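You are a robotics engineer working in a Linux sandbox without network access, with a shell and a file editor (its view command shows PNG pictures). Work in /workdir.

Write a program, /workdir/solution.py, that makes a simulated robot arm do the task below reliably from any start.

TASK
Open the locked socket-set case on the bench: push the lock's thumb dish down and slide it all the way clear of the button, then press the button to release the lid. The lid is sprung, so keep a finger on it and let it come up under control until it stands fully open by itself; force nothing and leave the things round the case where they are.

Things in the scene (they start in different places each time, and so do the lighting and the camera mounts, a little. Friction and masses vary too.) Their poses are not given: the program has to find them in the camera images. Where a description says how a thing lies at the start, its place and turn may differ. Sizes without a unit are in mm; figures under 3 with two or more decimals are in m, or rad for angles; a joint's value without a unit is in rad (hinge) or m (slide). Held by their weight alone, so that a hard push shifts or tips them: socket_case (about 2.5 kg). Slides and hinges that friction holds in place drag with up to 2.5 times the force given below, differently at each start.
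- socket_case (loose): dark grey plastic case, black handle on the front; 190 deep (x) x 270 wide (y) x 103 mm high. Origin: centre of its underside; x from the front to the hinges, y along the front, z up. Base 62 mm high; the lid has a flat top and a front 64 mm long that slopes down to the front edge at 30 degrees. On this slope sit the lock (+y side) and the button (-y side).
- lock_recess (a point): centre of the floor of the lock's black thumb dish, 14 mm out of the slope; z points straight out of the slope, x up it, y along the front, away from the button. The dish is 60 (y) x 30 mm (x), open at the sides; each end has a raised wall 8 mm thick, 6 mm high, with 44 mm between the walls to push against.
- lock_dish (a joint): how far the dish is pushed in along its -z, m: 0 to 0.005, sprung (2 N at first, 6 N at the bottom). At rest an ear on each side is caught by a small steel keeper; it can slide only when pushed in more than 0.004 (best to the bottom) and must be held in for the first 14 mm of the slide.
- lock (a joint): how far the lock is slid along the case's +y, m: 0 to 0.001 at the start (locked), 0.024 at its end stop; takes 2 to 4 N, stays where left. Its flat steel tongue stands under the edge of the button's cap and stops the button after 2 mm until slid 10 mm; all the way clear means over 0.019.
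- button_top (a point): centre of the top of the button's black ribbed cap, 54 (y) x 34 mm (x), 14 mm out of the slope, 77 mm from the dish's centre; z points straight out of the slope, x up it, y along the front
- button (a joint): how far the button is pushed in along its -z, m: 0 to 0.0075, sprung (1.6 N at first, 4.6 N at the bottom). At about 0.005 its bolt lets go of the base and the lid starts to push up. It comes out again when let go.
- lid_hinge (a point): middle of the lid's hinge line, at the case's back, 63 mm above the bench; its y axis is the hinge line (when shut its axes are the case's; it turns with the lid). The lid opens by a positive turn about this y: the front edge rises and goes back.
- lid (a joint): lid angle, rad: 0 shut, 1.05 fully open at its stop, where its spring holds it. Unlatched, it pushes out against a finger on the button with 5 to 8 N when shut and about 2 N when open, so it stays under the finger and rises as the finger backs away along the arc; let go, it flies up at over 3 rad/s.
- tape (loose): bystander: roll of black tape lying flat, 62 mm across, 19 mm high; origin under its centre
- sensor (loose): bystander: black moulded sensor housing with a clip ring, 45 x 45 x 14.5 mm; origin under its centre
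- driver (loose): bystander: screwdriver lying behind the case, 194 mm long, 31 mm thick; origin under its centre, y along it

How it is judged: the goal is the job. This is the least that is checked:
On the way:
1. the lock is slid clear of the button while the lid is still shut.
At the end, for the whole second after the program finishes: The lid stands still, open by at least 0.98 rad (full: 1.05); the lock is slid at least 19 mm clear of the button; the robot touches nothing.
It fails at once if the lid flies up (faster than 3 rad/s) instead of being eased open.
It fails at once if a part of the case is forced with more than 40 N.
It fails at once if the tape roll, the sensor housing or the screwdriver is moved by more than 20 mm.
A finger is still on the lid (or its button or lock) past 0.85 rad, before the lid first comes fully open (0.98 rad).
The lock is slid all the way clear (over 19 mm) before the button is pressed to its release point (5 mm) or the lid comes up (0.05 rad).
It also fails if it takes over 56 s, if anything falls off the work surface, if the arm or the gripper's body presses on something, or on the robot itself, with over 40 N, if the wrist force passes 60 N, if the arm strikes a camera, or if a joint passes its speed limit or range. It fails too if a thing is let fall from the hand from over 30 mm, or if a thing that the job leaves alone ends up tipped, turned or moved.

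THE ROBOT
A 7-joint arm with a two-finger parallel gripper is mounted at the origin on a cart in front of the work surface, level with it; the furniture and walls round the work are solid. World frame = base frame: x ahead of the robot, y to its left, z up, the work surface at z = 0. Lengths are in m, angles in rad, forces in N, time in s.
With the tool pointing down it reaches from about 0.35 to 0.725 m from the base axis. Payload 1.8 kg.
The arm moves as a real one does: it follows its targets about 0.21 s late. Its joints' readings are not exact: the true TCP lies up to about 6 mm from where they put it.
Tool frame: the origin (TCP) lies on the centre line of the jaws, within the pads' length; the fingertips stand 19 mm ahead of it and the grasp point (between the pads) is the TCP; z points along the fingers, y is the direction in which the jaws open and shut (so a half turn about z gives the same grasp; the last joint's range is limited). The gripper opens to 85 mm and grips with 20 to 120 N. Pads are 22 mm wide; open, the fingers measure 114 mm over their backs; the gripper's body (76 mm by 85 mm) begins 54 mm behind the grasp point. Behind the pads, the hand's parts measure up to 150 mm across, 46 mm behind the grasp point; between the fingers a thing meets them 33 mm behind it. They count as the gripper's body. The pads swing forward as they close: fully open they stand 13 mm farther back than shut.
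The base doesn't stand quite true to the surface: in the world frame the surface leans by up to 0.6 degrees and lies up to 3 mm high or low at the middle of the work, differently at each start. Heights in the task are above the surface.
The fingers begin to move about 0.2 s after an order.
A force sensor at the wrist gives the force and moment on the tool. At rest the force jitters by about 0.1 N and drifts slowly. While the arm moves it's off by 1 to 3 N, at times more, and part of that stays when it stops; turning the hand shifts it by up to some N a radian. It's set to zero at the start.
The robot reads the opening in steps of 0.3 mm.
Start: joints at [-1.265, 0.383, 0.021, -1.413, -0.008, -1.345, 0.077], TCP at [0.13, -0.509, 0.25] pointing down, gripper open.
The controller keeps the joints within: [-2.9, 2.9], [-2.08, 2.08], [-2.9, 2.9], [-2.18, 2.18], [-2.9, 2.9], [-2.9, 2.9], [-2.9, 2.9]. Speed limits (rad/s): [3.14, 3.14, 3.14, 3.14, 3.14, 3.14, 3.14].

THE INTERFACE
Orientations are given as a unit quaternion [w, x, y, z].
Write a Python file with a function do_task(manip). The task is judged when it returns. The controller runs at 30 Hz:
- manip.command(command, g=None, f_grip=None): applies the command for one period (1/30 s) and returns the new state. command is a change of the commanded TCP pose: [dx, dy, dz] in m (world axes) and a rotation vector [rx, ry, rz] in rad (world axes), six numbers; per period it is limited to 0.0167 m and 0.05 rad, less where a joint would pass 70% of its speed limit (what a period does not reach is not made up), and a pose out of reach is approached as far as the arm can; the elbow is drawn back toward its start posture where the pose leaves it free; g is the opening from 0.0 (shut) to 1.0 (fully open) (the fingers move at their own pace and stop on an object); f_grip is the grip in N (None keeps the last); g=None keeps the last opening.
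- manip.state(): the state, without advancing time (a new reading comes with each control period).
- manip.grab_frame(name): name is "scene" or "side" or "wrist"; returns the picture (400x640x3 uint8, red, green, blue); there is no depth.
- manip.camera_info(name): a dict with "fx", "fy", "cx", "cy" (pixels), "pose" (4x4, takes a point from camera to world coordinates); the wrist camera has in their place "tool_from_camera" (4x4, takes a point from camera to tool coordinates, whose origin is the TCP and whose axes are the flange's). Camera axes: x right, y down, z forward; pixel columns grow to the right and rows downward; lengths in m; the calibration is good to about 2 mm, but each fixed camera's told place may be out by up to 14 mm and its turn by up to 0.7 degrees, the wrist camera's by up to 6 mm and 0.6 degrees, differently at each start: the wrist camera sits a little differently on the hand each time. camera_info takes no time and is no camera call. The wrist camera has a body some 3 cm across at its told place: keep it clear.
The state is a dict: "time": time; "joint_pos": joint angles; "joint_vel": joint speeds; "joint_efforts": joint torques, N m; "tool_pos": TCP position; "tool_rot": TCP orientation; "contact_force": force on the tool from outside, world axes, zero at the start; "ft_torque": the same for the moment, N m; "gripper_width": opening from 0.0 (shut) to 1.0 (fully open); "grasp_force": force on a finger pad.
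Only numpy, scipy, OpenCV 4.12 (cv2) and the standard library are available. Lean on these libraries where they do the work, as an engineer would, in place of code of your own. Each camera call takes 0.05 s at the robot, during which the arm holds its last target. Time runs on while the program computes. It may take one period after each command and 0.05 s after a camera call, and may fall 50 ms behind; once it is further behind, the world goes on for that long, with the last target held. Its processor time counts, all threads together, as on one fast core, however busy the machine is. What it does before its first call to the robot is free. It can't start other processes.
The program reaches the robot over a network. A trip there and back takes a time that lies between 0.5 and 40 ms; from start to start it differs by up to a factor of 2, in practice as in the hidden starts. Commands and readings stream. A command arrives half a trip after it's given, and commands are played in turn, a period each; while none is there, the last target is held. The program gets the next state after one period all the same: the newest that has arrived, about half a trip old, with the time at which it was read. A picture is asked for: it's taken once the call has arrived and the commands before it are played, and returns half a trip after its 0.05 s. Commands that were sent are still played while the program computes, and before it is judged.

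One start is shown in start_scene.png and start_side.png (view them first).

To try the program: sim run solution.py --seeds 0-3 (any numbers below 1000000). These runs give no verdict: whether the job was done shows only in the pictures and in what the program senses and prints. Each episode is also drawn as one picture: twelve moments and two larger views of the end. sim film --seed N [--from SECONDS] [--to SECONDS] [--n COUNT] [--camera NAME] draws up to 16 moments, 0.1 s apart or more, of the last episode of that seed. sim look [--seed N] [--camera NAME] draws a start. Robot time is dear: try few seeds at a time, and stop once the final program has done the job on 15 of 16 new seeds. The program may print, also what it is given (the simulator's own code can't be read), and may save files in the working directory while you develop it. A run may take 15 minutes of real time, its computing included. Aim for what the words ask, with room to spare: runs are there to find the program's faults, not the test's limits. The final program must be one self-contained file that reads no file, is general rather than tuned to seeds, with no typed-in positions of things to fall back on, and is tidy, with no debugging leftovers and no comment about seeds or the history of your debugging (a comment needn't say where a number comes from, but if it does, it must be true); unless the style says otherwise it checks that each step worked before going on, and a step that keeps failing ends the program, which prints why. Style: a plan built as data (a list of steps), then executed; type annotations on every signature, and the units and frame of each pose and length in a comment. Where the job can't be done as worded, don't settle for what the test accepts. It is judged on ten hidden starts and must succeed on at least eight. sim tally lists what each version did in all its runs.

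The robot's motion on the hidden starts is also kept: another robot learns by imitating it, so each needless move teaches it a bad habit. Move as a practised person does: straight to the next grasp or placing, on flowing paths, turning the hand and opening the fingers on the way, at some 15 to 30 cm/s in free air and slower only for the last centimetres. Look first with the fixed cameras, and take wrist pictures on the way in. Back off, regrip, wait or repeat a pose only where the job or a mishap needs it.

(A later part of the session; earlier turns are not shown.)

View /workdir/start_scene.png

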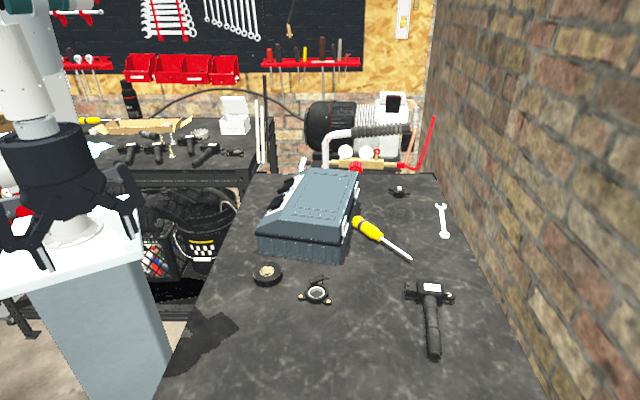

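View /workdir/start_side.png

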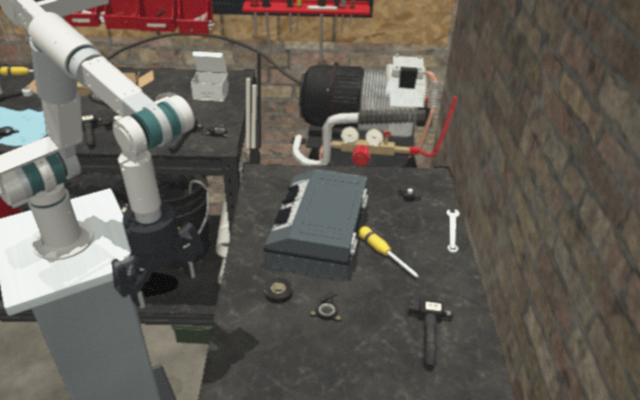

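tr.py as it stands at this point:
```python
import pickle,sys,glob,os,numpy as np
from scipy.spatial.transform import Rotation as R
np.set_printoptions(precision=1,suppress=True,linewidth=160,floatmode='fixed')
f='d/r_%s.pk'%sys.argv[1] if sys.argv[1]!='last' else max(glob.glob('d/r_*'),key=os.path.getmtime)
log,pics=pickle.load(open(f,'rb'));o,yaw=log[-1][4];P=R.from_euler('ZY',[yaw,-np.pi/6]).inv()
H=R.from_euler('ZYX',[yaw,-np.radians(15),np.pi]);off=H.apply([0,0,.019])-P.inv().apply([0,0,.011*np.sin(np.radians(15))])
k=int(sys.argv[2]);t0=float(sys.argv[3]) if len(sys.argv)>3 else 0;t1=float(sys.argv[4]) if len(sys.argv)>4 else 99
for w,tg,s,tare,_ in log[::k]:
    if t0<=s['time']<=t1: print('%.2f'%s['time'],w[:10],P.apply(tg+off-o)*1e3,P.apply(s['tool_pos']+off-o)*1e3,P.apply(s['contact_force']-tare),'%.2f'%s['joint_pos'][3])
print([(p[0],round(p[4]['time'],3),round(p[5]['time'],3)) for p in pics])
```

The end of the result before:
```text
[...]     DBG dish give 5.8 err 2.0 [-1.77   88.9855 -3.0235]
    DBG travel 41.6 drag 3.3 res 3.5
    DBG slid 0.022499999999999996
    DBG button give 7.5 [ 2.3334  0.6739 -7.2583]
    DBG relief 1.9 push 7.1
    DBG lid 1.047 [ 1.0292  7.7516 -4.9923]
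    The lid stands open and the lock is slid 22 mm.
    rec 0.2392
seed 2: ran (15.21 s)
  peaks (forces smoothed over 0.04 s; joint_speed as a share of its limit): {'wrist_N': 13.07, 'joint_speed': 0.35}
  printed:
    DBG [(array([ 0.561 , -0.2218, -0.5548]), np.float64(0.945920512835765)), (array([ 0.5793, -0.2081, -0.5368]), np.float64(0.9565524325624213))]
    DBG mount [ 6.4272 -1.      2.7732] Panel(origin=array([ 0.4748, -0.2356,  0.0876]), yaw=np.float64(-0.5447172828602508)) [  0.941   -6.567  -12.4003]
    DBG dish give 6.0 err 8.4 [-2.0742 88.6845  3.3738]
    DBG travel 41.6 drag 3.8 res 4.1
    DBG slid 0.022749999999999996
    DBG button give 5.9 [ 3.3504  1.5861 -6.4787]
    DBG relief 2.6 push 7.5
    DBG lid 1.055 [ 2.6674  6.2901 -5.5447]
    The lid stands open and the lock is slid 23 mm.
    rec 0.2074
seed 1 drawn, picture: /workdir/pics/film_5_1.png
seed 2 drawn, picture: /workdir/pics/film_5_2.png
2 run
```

```bash
cd /workdir; python3 tr.py 0.2392 2 4.0 10.3; sim film --seed 1 --from 5.2 --to 9.0 --n 12 --camera wrist; python3 -c "
import pickle,glob
for f in glob.glob('d/r_*'): print(pickle.load(open(f,'rb'))[1][2][3])"
```

View /workdir/pics/part_1_0.png

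```text
4.03 push_dish [-2.6 88.0  7.1] [-1.6 87.8 13.7] [-1.4  0.9  0.6] -1.82
4.09 push_dish [-2.6 88.0  6.0] [-1.3 88.1 10.9] [-0.6  1.5  0.2] -1.82
4.16 push_dish [-2.6 88.0  5.1] [-1.2 88.3  8.8] [1.0 0.2 0.5] -1.81
4.22 push_dish [-2.6 88.0  4.2] [-1.2 88.4  7.2] [ 0.8 -0.1 -0.2] -1.81
4.29 push_dish [-2.6 88.0  3.2] [-1.2 88.6  5.9] [0.8 0.3 0.5] -1.81
4.36 push_dish [-2.6 88.0  2.3] [-1.2 88.7  4.8] [1.0 0.3 0.6] -1.81
4.42 push_dish [-2.6 88.0  1.4] [-1.2 88.8  3.7] [ 1.1 -0.4  0.5] -1.81
4.49 push_dish [-2.6 88.0  0.4] [-1.2 88.8  2.7] [0.6 0.3 0.6] -1.81
4.56 push_dish [-2.6 88.0 -0.5] [-1.3 88.8  1.8] [0.9 0.2 0.5] -1.81
4.62 push_dish [-2.6 88.0 -1.4] [-1.3 88.8  0.8] [1.2 0.2 1.3] -1.80
4.69 push_dish [-2.6 88.0 -2.4] [-1.3 88.9  0.1] [ 0.8 -0.5  2.3] -1.80
4.76 push_dish [-2.6 88.0 -3.3] [-1.3 88.9 -0.8] [ 0.9 -0.4  3.1] -1.80
4.83 push_dish [-2.6 88.0 -3.6] [-1.3 88.9 -1.6] [ 0.4 -0.1  3.8] -1.80
4.89 push_dish [-2.6 88.0 -4.0] [-1.3 88.9 -2.5] [ 0.5 -0.4  4.5] -1.80
4.96 push_dish [-2.6 88.0 -4.3] [-1.3 88.9 -3.2] [ 0.3 -1.2  5.1] -1.80
5.03 push_dish [-2.6 88.0 -4.6] [-1.3 88.9 -3.8] [ 0.5 -1.0  5.5] -1.80
5.09 push_dish [-2.6 88.0 -5.0] [-1.3 88.9 -4.2] [ 0.3 -0.9  6.1] -1.80
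5.16 push_dish [-2.6 88.0 -5.3] [-1.4 88.9 -4.7] [ 0.6 -1.0  6.2] -1.79
5.22 push_dish [-2.6 88.0 -5.6] [-1.3 89.0 -4.9] [ 0.3 -0.9  8.1] -1.79
5.29 slide_lock [-2.6 88.1 -5.8] [-1.5 88.9 -5.2] [-0.1 -1.4  8.4] -1.79
5.36 slide_lock [-2.6 88.6 -5.9] [-1.7 89.0 -5.5] [-0.0 -1.2  9.2] -1.79
5.42 slide_lock [-2.6 89.5 -5.9] [-1.7 89.0 -5.6] [-0.2 -1.4 10.0] -1.79
5.49 slide_lock [-2.6 90.8 -5.9] [-1.7 89.0 -5.7] [-0.2 -1.5 10.6] -1.79
5.56 slide_lock [-2.6 92.5 -5.9] [-1.7 89.0 -5.7] [-0.3 -2.0 11.4] -1.79
5.62 slide_lock [-2.6 94.5 -5.9] [-1.2 89.4 -5.9] [-0.4 -2.1 10.5] -1.79
5.69 slide_lock [-2.6 96.5 -5.8] [-0.7 89.9 -6.2] [-0.3 -2.4  9.9] -1.78
5.76 slide_lock [-2.6 98.5 -5.8] [-0.1 90.2 -6.5] [-0.8 -2.0 10.4] -1.78
5.83 slide_lock [ -2.6 100.5  -5.8] [ 0.4 90.8 -6.7] [-0.2 -2.8  9.0] -1.78
5.89 slide_lock [ -2.6 102.5  -5.9] [ 0.8 91.2 -7.0] [-0.5 -2.4  8.3] -1.78
5.96 slide_lock [ -2.6 104.5  -5.9] [ 1.0 91.4 -7.1] [-0.8 -2.7  8.8] -1.77
6.03 slide_lock [ -2.6 106.5  -6.0] [ 1.4 91.7 -7.2] [-0.7 -3.2  8.3] -1.77
6.09 slide_lock [ -2.6 108.5  -6.0] [ 1.9 93.1 -7.4] [ 0.1 -2.8  7.9] -1.77
6.16 slide_lock [ -2.6 110.4  -6.1] [ 2.3 94.9 -7.4] [ 0.3 -2.8  7.3] -1.76
6.22 slide_lock [ -2.6 111.9  -6.2] [ 2.4 96.8 -7.5] [-0.0 -2.8  8.3] -1.76
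6.29 slide_lock [ -2.6 113.0  -6.2] [ 2.5 98.8 -7.5] [ 0.3 -3.1  7.6] -1.76
6.36 slide_lock [ -2.6 113.7  -6.3] [  2.5 100.6  -7.6] [-0.1 -3.0  7.7] -1.75
6.42 slide_lock [ -2.6 114.3  -6.4] [  2.5 102.1  -7.7] [ 0.5 -2.4  8.0] -1.75
6.49 slide_lock [ -2.6 114.9  -6.4] [  2.5 103.4  -7.7] [ 0.3 -3.1  7.3] -1.75
6.56 slide_lock [ -2.6 115.5  -6.5] [  2.5 104.3  -7.8] [ 0.4 -2.8  7.9] -1.75
6.62 slide_lock [ -2.6 116.1  -6.6] [  2.4 105.1  -7.9] [ 0.3 -2.6  7.8] -1.75
6.69 slide_lock [ -2.6 116.7  -6.7] [  2.4 105.8  -7.9] [ 0.4 -3.3  8.4] -1.75
6.76 slide_lock [ -2.6 117.3  -6.7] [  2.4 106.5  -8.0] [ 0.4 -3.0  8.3] -1.74
6.83 slide_lock [ -2.6 117.9  -6.8] [  2.4 107.2  -8.1] [-0.0 -2.9  8.3] -1.74
6.89 slide_lock [ -2.6 118.5  -6.9] [  2.4 107.8  -8.1] [ 0.2 -3.2  8.3] -1.74
6.96 slide_lock [ -2.6 119.1  -6.9] [  2.4 108.4  -8.1] [-0.2 -2.9  9.0] -1.74
7.03 slide_lock [ -2.6 119.7  -6.9] [  2.4 109.1  -8.2] [ 0.2 -3.0  9.0] -1.74
7.09 slide_lock [ -2.6 120.3  -7.0] [  2.5 109.7  -8.2] [ 0.2 -3.0  8.8] -1.74
7.16 slide_lock [ -2.6 120.9  -7.0] [  2.4 110.3  -8.2] [-0.3 -2.8  9.0] -1.74
7.22 slide_lock [ -2.6 121.5  -7.0] [  2.5 111.0  -8.2] [ 0.1 -3.3  8.8] -1.74
7.29 slide_lock [ -2.6 122.1  -7.1] [  2.5 111.5  -8.3] [ 0.3 -3.4  9.0] -1.73
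7.36 slide_lock [ -2.6 122.7  -7.1] [  2.5 112.2  -8.3] [-0.0 -3.5  9.7] -1.73
7.42 slide_lock [ -2.6 123.3  -7.1] [  2.5 112.8  -8.3] [-0.0 -3.3  9.4] -1.73
7.49 slide_lock [ -2.6 123.9  -7.2] [  2.5 113.5  -8.4] [ 0.2 -3.2  9.5] -1.73
7.56 slide_lock [ -2.6 124.5  -7.2] [  2.5 114.1  -8.4] [-0.0 -3.3  9.4] -1.73
7.62 slide_lock [ -2.6 125.1  -7.2] [  2.5 114.7  -8.4] [-0.2 -3.0  9.4] -1.73
7.69 slide_lock [ -2.6 125.7  -7.2] [  2.6 115.3  -8.4] [ 0.2 -3.3  9.3] -1.73
7.76 slide_lock [ -2.6 126.3  -7.2] [  2.6 115.9  -8.4] [ 0.7 -3.4  9.6] -1.73
7.83 slide_lock [ -2.6 126.9  -7.2] [  2.7 116.4  -8.4] [ 0.2 -2.9  9.7] -1.72
7.89 slide_lock [ -2.6 127.5  -7.3] [  3.2 116.9  -8.6] [ 0.7 -2.9  7.6] -1.72
7.96 slide_lock [ -2.6 128.1  -7.3] [  3.3 117.1  -8.7] [ 0.8 -3.3  7.7] -1.72
8.03 slide_lock [ -2.6 128.7  -7.4] [  3.4 117.2  -8.8] [ 0.5 -3.4  8.0] -1.72
8.09 slide_lock [ -2.6 129.3  -7.5] [  3.6 117.5  -8.9] [ 0.9 -3.7  7.7] -1.72
8.16 cross_to_b [ -2.6 129.6  -7.1] [  3.8 117.8  -9.0] [ 1.2 -3.4  7.1] -1.72
8.22 cross_to_b [ -2.6 129.5  -4.6] [  4.0 118.1  -9.1] [ 1.0 -4.0  7.2] -1.72
8.29 cross_to_b [ -2.6 128.8  -0.5] [  4.1 118.3  -9.0] [ 1.1 -3.9  7.0] -1.72
8.36 cross_to_b [ -2.6 127.2   4.5] [  4.3 118.3  -8.6] [ 2.2 -3.7  6.0] -1.72
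8.43 cross_to_b [ -2.6 124.3   9.3] [  4.1 118.4  -7.4] [ 2.4 -3.3  4.6] -1.72
8.49 cross_to_b [ -2.6 119.6  13.1] [  3.9 119.7  -4.0] [ 2.0 -2.2  1.4] -1.72
8.56 cross_to_b [ -2.4 111.8  15.9] [  2.3 121.9   0.0] [ 1.1 -2.4 -3.6] -1.72
8.62 cross_to_b [ -2.0 100.8  18.0] [  0.1 123.0   5.0] [ 0.4 -0.2  0.3] -1.72
8.69 cross_to_b [-1.4 87.7 19.5] [ -2.9 126.7  10.4] [-0.3 -0.2 -0.0] -1.73
8.76 cross_to_b [-0.7 73.1 20.3] [ -4.0 121.3  14.1] [ 0.4  1.4 -0.4] -1.74
8.82 cross_to_b [ 0.1 58.1 20.4] [ -1.7 107.5  16.5] [ 2.0 -0.9 -0.1] -1.76
8.89 cross_to_b [ 0.8 43.3 20.0] [-1.2 94.8 18.0] [ 0.2 -1.3 -0.6] -1.77
8.96 cross_to_b [ 1.5 29.8 18.9] [-0.4 82.1 19.0] [0.1 0.3 0.8] -1.78
9.03 cross_to_b [ 2.0 18.3 17.2] [ 0.7 67.7 19.2] [ 0.6 -0.7 -0.2] -1.79
9.09 cross_to_b [ 2.3  9.8 14.9] [ 1.7 53.3 18.8] [ 0.1 -0.5 -0.0] -1.80
9.16 cross_to_b [ 2.4  4.9 12.1] [ 2.7 39.4 17.7] [0.7 0.1 1.2] -1.81
9.22 cross_to_b [2.4 2.2 9.7] [ 3.9 25.7 16.0] [ 2.1 -0.6  0.2] -1.82
9.29 cross_to_b [2.4 0.7 7.9] [ 4.1 17.2 14.1] [0.6 0.0 0.4] -1.83
9.36 cross_to_b [2.4 0.1 6.5] [ 4.3 12.3 12.7] [ 0.6 -0.7  0.4] -1.83
9.49 press_butt [ 2.4 -0.0  5.5] [5.1 5.1 9.6] [-0.4  0.3 -0.4] -1.83
9.56 press_butt [ 2.4 -0.0  4.6] [4.7 3.7 8.1] [0.3 0.8 0.3] -1.83
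9.62 press_butt [ 2.4 -0.0  3.7] [4.5 2.7 6.8] [0.5 0.0 0.4] -1.83
9.69 press_butt [ 2.4 -0.0  2.7] [4.2 2.1 5.6] [0.6 0.8 0.1] -1.83
9.76 press_butt [ 2.4 -0.0  1.8] [3.9 1.8 4.5] [0.4 0.3 0.4] -1.83
9.82 press_butt [ 2.4 -0.0  0.9] [3.5 1.4 3.3] [0.4 0.5 0.3] -1.83
9.89 press_butt [ 2.4 -0.0 -0.1] [3.1 1.2 2.2] [ 0.4  0.2 -0.0] -1.83
9.96 press_butt [ 2.4 -0.0 -1.0] [2.8 1.0 1.2] [-0.1  0.1  0.1] -1.83
10.03 press_butt [ 2.4 -0.0 -1.9] [2.6 0.8 0.2] [0.4 0.5 1.7] -1.83
10.09 press_butt [ 2.4 -0.0 -2.9] [ 2.5  0.9 -0.6] [1.1 0.7 2.0] -1.83
10.16 press_butt [ 2.4 -0.0 -3.8] [ 2.5  0.8 -1.5] [1.6 0.2 2.8] -1.83
10.22 press_butt [ 2.4 -0.0 -4.7] [ 2.5  0.8 -2.4] [1.5 0.5 2.8] -1.83
10.29 press_butt [ 2.4 -0.0 -5.7] [ 2.5  0.8 -3.3] [1.6 0.5 2.9] -1.83
[('scene', 0.0, 0.058), ('side', 0.058, 0.125), ('wrist', 2.825, 2.892), ('wrist', 9.392, 9.458), ('wrist', 14.592, 14.658)]
picture: /workdir/pics/part_1_1.png
{'fx': 445.0435172345397, 'fy': 445.0435172345397, 'cx': 318.45101954869637, 'cy': 202.3215597614815, 'tool_from_camera': array([[ 1.34522197e-03, -9.57319947e-01, -2.89027179e-01,
         7.24577439e-02],
       [ 9.99998661e-01,  1.01853181e-03,  1.28070777e-03,
        -2.25952265e-02],
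       [-9.31663718e-04, -2.89028515e-01,  9.57320035e-01,
        -1.23435583e-01],
       [ 0.00000000e+00,  0.00000000e+00,  0.00000000e+00,
         1.00000000e+00]])}
{'fx': 445.0435172345397, 'fy': 445.0435172345397, 'cx': 318.45101954869637, 'cy': 202.3215597614815, 'tool_from_camera': array([[ 1.34522197e-03, -9.57319947e-01, -2.89027179e-01,
         7.24611143e-02],
       [ 9.99998661e-01,  1.01853181e-03,  1.28070777e-03,
        -2.26015661e-02],
       [-9.31663718e-04, -2.89028515e-01,  9.57320035e-01,
        -1.23429598e-01],
       [ 0.00000000e+00,  0.00000000e+00,  0.00000000e+00,
         1.00000000e+00]])}
```

```text
The path /workdir/pics/part_1_0.png does not exist. Please provide a valid path.
```

View /workdir/pics/part_1_1.png

```bash
cd /workdir; python3 - <<'E'
import pickle,numpy as np
from scipy.spatial.transform import Rotation as R
np.set_printoptions(precision=1,suppress=True,linewidth=160,floatmode='fixed')
for k in['0.2392','0.2074']:
  log,pics=pickle.load(open('d/r_%s.pk'%k,'rb'));L=[l for l in log if l[0] in('slide_lock',)];q0=L[0][2]['joint_pos'];o,yaw=log[-1][4];P=R.from_euler('ZY',[yaw,-np.pi/6]).inv()
  Q=lambda s:R.from_quat(np.roll(s['tool_rot'],-1))
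  for w,t,s,tare,_ in L[::4]: print('%.2f'%s['time'],P.apply(t-L[0][1])[1].round(4)*1e3//1,P.apply(s['tool_pos']-L[0][2]['tool_pos'])*1e3,(s['joint_pos']-q0)*1e3,P.apply((Q(s)*Q(L[0][2]).inv()).as_rotvec())*1e3,s['joint_efforts'],P.apply(s['contact_force']-tare),P.apply(s['ft_torque'])*10,round(s['gripper_width'],3),round(s['grasp_force']))
E
```

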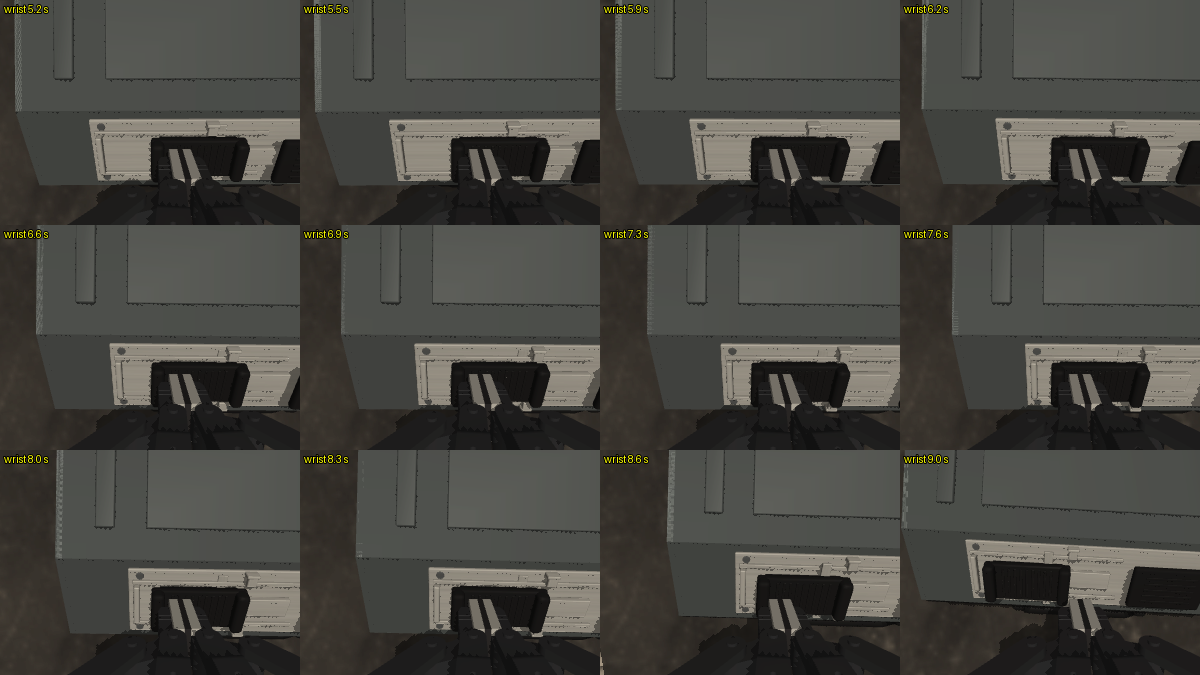

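```text
5.29 0.0 [0.0 0.0 0.0] [0.0 0.0 0.0 0.0 0.0 0.0 0.0] [0.0 0.0 0.0] [  1.2 -10.2  -1.4   9.6  -0.2   1.9  -0.1] [-0.1 -1.4  8.4] [-2.4  6.3  0.7] 0.0 4
5.42 1.0 [-0.2  0.1 -0.4] [ 5.6  2.1 -7.2  1.8  5.3  0.5 -4.1] [-0.2  0.6 -0.1] [ 1.1 -9.6 -1.4  9.6 -0.3  2.1 -0.1] [-0.2 -1.4 10.0] [-2.8  7.4  0.7] 0.0 5
5.56 4.0 [-0.2  0.1 -0.6] [ 11.9   4.0 -14.9   3.9   8.9  -0.0  -6.5] [-1.6  0.8 -0.1] [ 1.3 -9.2 -1.0 10.0 -0.1  2.1 -0.1] [-0.3 -2.0 11.4] [-4.5  8.8  1.1] 0.0 5
5.69 8.0 [ 0.8  1.0 -1.0] [ 18.3   6.9 -21.7   8.0  11.1   0.4  -6.7] [-2.3 -1.0 -0.7] [ 1.3 -9.7 -1.1  9.8 -0.2  1.6 -0.1] [-0.3 -2.4  9.9] [-4.3  7.3  1.0] 0.0 5
5.83 12.0 [ 1.9  1.9 -1.6] [ 25.7  10.5 -29.4  13.1  12.9  -0.3  -4.6] [-4.3 -2.7 -2.6] [  1.7 -10.1  -0.9  10.0  -0.1   1.0   0.1] [-0.2 -2.8  9.0] [-5.3  7.0  1.1] 0.0 4
5.96 16.0 [ 2.5  2.4 -1.9] [ 36.6  14.8 -41.1  18.7  16.4  -2.9  -0.6] [-9.0 -2.9 -7.0] [  1.8 -10.3  -0.9  10.3  -0.1   1.0   0.1] [-0.8 -2.7  8.8] [-5.0  7.4  1.0] 0.0 4
6.09 20.0 [ 3.4  4.1 -2.2] [ 47.0  18.9 -49.2  24.7  15.4  -5.5   3.8] [-12.5  -4.6  -6.1] [  2.4 -10.7  -0.5  10.1   0.0   1.0   0.1] [ 0.1 -2.8  7.9] [-6.1  5.9  1.3] 0.0 4
6.22 23.0 [ 3.9  7.9 -2.3] [ 57.6  23.2 -54.7  31.4  16.9  -8.1   8.3] [-12.8  -5.4  -6.1] [  2.4 -10.7  -0.5  10.1   0.1   0.9   0.2] [-0.0 -2.8  8.3] [-6.3  5.5  1.4] 0.0 4
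6.36 25.0 [ 3.9 11.6 -2.5] [ 67.7  27.2 -59.6  37.3  19.3 -10.5  12.3] [-12.6  -5.4  -6.1] [  2.2 -10.7  -0.6  10.0  -0.1   1.0   0.0] [-0.1 -3.0  7.7] [-6.2  5.6  1.2] 0.0 4
6.49 26.0 [ 3.9 14.4 -2.6] [ 75.8  30.4 -64.3  41.9  22.1 -12.1  14.3] [-12.3  -5.4  -6.2] [  2.2 -10.8  -0.7   9.9   0.0   0.9   0.1] [ 0.3 -3.1  7.3] [-6.0  5.6  1.3] 0.0 4
6.62 28.0 [ 3.9 16.2 -2.7] [ 82.2  32.9 -68.9  45.2  25.0 -13.1  14.6] [-12.2  -5.3  -6.3] [  2.2 -10.8  -0.7  10.0   0.0   1.0   0.1] [ 0.3 -2.6  7.8] [-5.9  5.7  1.3] 0.0 4
6.76 29.0 [ 3.8 17.5 -2.9] [ 87.8  35.1 -73.5  48.0  28.0 -13.8  14.6] [-12.3  -5.2  -6.7] [  2.1 -10.8  -0.7  10.1  -0.1   0.9   0.1] [ 0.4 -3.0  8.3] [-6.0  5.9  1.2] 0.0 4
6.89 30.0 [ 3.9 18.8 -2.9] [ 93.0  37.1 -77.7  50.7  30.9 -14.6  14.6] [-12.3  -5.2  -7.1] [  2.1 -10.6  -0.8  10.1  -0.0   1.0  -0.0] [ 0.2 -3.2  8.3] [-5.9  6.1  1.2] 0.0 4
7.03 31.0 [ 3.9 20.2 -3.0] [ 98.1  39.0 -81.7  53.4  33.7 -15.2  14.6] [-12.2  -5.3  -7.4] [  2.0 -10.6  -0.8  10.0  -0.0   1.0  -0.1] [ 0.2 -3.0  9.0] [-5.9  6.3  1.1] 0.0 4
7.16 32.0 [ 3.9 21.4 -3.1] [103.0  40.8 -85.7  55.9  36.3 -16.0  14.6] [-12.2  -5.2  -7.7] [  2.0 -10.5  -0.8   9.9  -0.0   1.0  -0.1] [-0.3 -2.8  9.0] [-6.0  6.4  1.1] 0.0 4
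7.29 34.0 [ 4.0 22.6 -3.1] [107.7  42.6 -89.4  58.5  38.8 -16.7  14.6] [-12.2  -5.3  -7.9] [  2.0 -10.5  -0.8  10.0  -0.0   1.0  -0.1] [ 0.3 -3.4  9.0] [-5.9  6.5  1.2] 0.0 4
7.42 35.0 [ 4.0 23.9 -3.2] [112.4  44.4 -92.9  61.0  41.1 -17.5  14.6] [-12.1  -5.3  -7.9] [  2.0 -10.5  -0.8  10.0  -0.1   1.0  -0.1] [-0.0 -3.3  9.4] [-6.0  6.5  1.2] 0.0 4
7.56 36.0 [ 4.0 25.1 -3.2] [116.9  46.1 -96.3  63.5  43.3 -18.3  14.6] [-12.0  -5.4  -7.8] [  2.0 -10.5  -0.8   9.9  -0.1   1.1  -0.1] [-0.0 -3.3  9.4] [-6.0  6.6  1.2] 0.0 4
7.69 37.0 [ 4.0 26.3 -3.3] [121.3  47.8 -99.6  65.9  45.4 -19.2  14.6] [-12.0  -5.4  -7.7] [  1.9 -10.5  -0.9   9.9  -0.0   1.0  -0.1] [ 0.2 -3.3  9.3] [-6.0  6.7  1.2] 0.0 4
7.83 38.0 [ 4.2 27.4 -3.3] [ 125.5   49.5 -102.7   68.2   46.7  -19.9   14.7] [-12.1  -5.8  -7.0] [  1.9 -10.6  -0.8  10.0   0.0   1.0  -0.1] [ 0.2 -2.9  9.7] [-6.0  6.0  1.2] 0.0 4
7.96 40.0 [ 4.8 28.2 -3.5] [ 129.2   51.5 -106.0   70.9   46.7  -20.1   14.6] [-12.7  -7.1  -5.6] [  2.4 -11.0  -0.6   9.9   0.1   0.8  -0.0] [ 0.8 -3.3  7.7] [-6.5  4.9  1.4] 0.0 4
8.09 41.0 [ 5.1 28.6 -3.7] [ 132.8   53.2 -109.4   73.1   47.1  -21.1   14.6] [-13.9  -7.5  -4.6] [  2.7 -11.1  -0.5  10.0   0.1   0.9  -0.0] [ 0.9 -3.7  7.7] [-7.1  4.3  1.5] 0.0 3
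4.72 0.0 [0.0 0.0 0.0] [0.0 0.0 0.0 0.0 0.0 0.0 0.0] [0.0 0.0 0.0] [ 0.9 -9.6 -1.5  9.7 -0.3  1.9 -0.1] [-0.8 -0.8  8.2] [-1.1  6.8  0.2] -0.0 4
4.85 1.0 [-0.1  0.0 -0.4] [ 7.6  2.3 -9.6  2.3  6.1  0.5 -5.1] [-0.2  0.4 -0.2] [ 0.8 -8.6 -1.5  9.6 -0.2  2.1 -0.1] [-1.5 -0.7 10.7] [-1.5  8.4  0.2] -0.0 5
4.98 4.0 [-0.1  0.2 -0.5] [ 16.1   4.3 -19.4   4.8  10.5   0.2  -8.2] [-1.4  0.6  0.1] [ 1.1 -8.3 -1.2  9.8 -0.2  2.3 -0.1] [-2.0 -1.7 11.6] [-2.8  9.4  0.5] -0.0 6
5.12 8.0 [-0.1  0.2 -0.6] [ 26.7   6.7 -31.3   7.6  15.0  -0.2  -8.7] [-4.0  0.5 -1.9] [ 1.2 -8.2 -0.9 10.3 -0.3  1.9 -0.0] [-2.4 -2.4 12.8] [-3.8 11.0  0.7] -0.0 6
5.25 12.0 [ 0.7  0.7 -0.9] [ 39.6   9.8 -44.8  11.6  17.6  -0.0  -7.0] [-7.3 -1.4 -3.3] [ 1.3 -8.9 -0.9 10.4 -0.2  1.3  0.1] [-2.3 -2.1 11.2] [-4.2 10.0  0.6] -0.0 5
5.38 16.0 [ 1.4  1.2 -1.2] [ 48.5  13.2 -54.4  16.5  21.0  -1.8  -2.8] [-10.7  -1.5  -8.7] [ 1.4 -9.0 -0.9 10.4 -0.2  1.2  0.1] [-2.9 -2.1 10.8] [-3.9  9.9  0.6] -0.0 5
5.52 20.0 [ 2.1  3.0 -1.4] [ 61.0  16.9 -63.4  21.3  18.7  -4.0   2.0] [-14.2  -2.8  -6.1] [ 2.5 -9.9 -0.2 10.6 -0.0  1.2  0.1] [-2.2 -4.1  9.1] [-6.5  7.9  1.1] -0.0 4
5.65 23.0 [ 2.2  6.7 -1.5] [ 74.2  20.5 -70.9  26.5  21.4  -6.2   7.0] [-14.5  -2.8  -6.7] [ 2.3 -9.9 -0.3 10.6  0.0  1.2  0.1] [-2.3 -3.4  8.6] [-6.5  8.1  1.1] -0.0 4
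5.78 25.0 [ 2.2 10.6 -1.5] [ 86.9  23.8 -77.8  31.4  24.2  -8.2  11.4] [-14.3  -2.8  -6.8] [ 2.2 -9.8 -0.4 10.5  0.0  1.3  0.0] [-1.8 -3.5  9.5] [-6.5  8.2  1.2] -0.0 4
5.92 26.0 [ 2.2 13.4 -1.5] [ 97.3  26.6 -84.3  35.4  27.6  -9.6  13.5] [-14.0  -2.7  -6.8] [ 2.1 -9.8 -0.5 10.5 -0.0  1.3  0.1] [-1.9 -3.9  9.4] [-6.3  8.4  1.0] -0.0 4
6.05 28.0 [ 2.3 15.2 -1.5] [105.7  28.8 -90.6  38.5  31.2 -10.5  13.7] [-13.9  -2.7  -7.0] [ 2.0 -9.8 -0.5 10.6 -0.1  1.3  0.1] [-2.3 -3.6 10.2] [-6.2  8.6  1.1] -0.0 4
6.18 29.0 [ 2.2 16.6 -1.6] [112.9  30.7 -96.7  41.1  34.8 -11.1  13.7] [-14.1  -2.7  -7.7] [ 2.0 -9.7 -0.5 10.5 -0.1  1.3  0.0] [-2.3 -3.2  9.9] [-6.3  8.8  1.1] -0.0 5
6.32 30.0 [ 2.3 17.9 -1.6] [ 119.8   32.6 -102.5   43.6   38.2  -11.7   13.8] [-14.2  -2.7  -8.4] [ 2.0 -9.6 -0.5 10.6 -0.0  1.3 -0.1] [-1.9 -3.6  9.7] [-6.2  8.8  1.2] -0.0 5
6.45 31.0 [ 2.3 19.1 -1.6] [ 126.4   34.2 -108.0   46.0   41.6  -12.3   13.2] [-14.2  -2.7  -8.5] [ 2.0 -9.7 -0.5 10.5 -0.0  1.4 -0.2] [-1.8 -3.5 10.1] [-6.3  8.9  1.1] -0.0 5
6.58 32.0 [ 2.3 20.3 -1.6] [ 132.8   36.0 -113.3   48.3   44.7  -12.9   12.5] [-14.2  -2.7  -8.4] [ 2.0 -9.7 -0.6 10.5 -0.1  1.3 -0.2] [-2.0 -3.6  9.6] [-6.3  9.0  1.1] -0.0 5
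6.72 34.0 [ 2.3 21.5 -1.6] [ 139.0   37.6 -118.4   50.6   47.8  -13.5   12.2] [-14.2  -2.7  -8.5] [ 1.9 -9.7 -0.7 10.5 -0.1  1.3 -0.2] [-2.1 -3.1  9.6] [-6.3  9.1  1.1] -0.0 5
6.85 35.0 [ 2.3 22.7 -1.6] [ 145.0   39.3 -123.2   52.8   50.7  -14.2   11.8] [-14.1  -2.7  -8.4] [ 2.0 -9.7 -0.6 10.6 -0.1  1.3 -0.1] [-1.7 -3.5 10.2] [-6.3  9.2  1.1] -0.0 5
6.98 36.0 [ 2.4 23.9 -1.6] [ 150.8   40.9 -127.9   55.1   53.0  -14.6   11.6] [-14.1  -3.0  -8.1] [ 1.9 -9.8 -0.6 10.5 -0.0  1.2 -0.1] [-1.6 -3.4  9.7] [-6.1  8.3  1.0] -0.0 4
7.12 37.0 [ 3.0 25.0 -1.8] [ 156.2   42.9 -132.5   57.6   54.5  -14.4   11.5] [-14.3  -4.2  -7.5] [  2.2 -10.2  -0.5  10.4  -0.1   1.1  -0.2] [-1.3 -3.3  8.4] [-6.1  7.3  1.1] -0.0 4
7.25 38.0 [ 2.9 26.2 -1.9] [ 161.6   44.5 -136.7   59.8   57.0  -15.2   11.5] [-14.3  -4.0  -7.5] [  2.2 -10.1  -0.7  10.4   0.0   1.2  -0.1] [-1.8 -3.8  8.8] [-6.2  7.3  1.0] -0.0 4
7.38 40.0 [ 3.0 26.4 -1.9] [ 166.5   46.1 -141.4   61.6   57.6  -16.5   11.6] [-16.1  -3.9  -6.5] [  2.6 -10.1  -0.2  10.7   0.1   1.3  -0.1] [-1.9 -4.3  9.2] [-7.9  7.9  1.4] 0.0 4
7.52 41.0 [ 3.7 27.2 -2.1] [ 171.3   48.0 -145.5   64.2   58.0  -16.2   11.6] [-16.4  -5.5  -5.3] [  2.8 -10.5  -0.2  10.3   0.1   1.0  -0.1] [-1.2 -4.1  7.3] [-7.7  5.9  1.4] 0.0 3
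```

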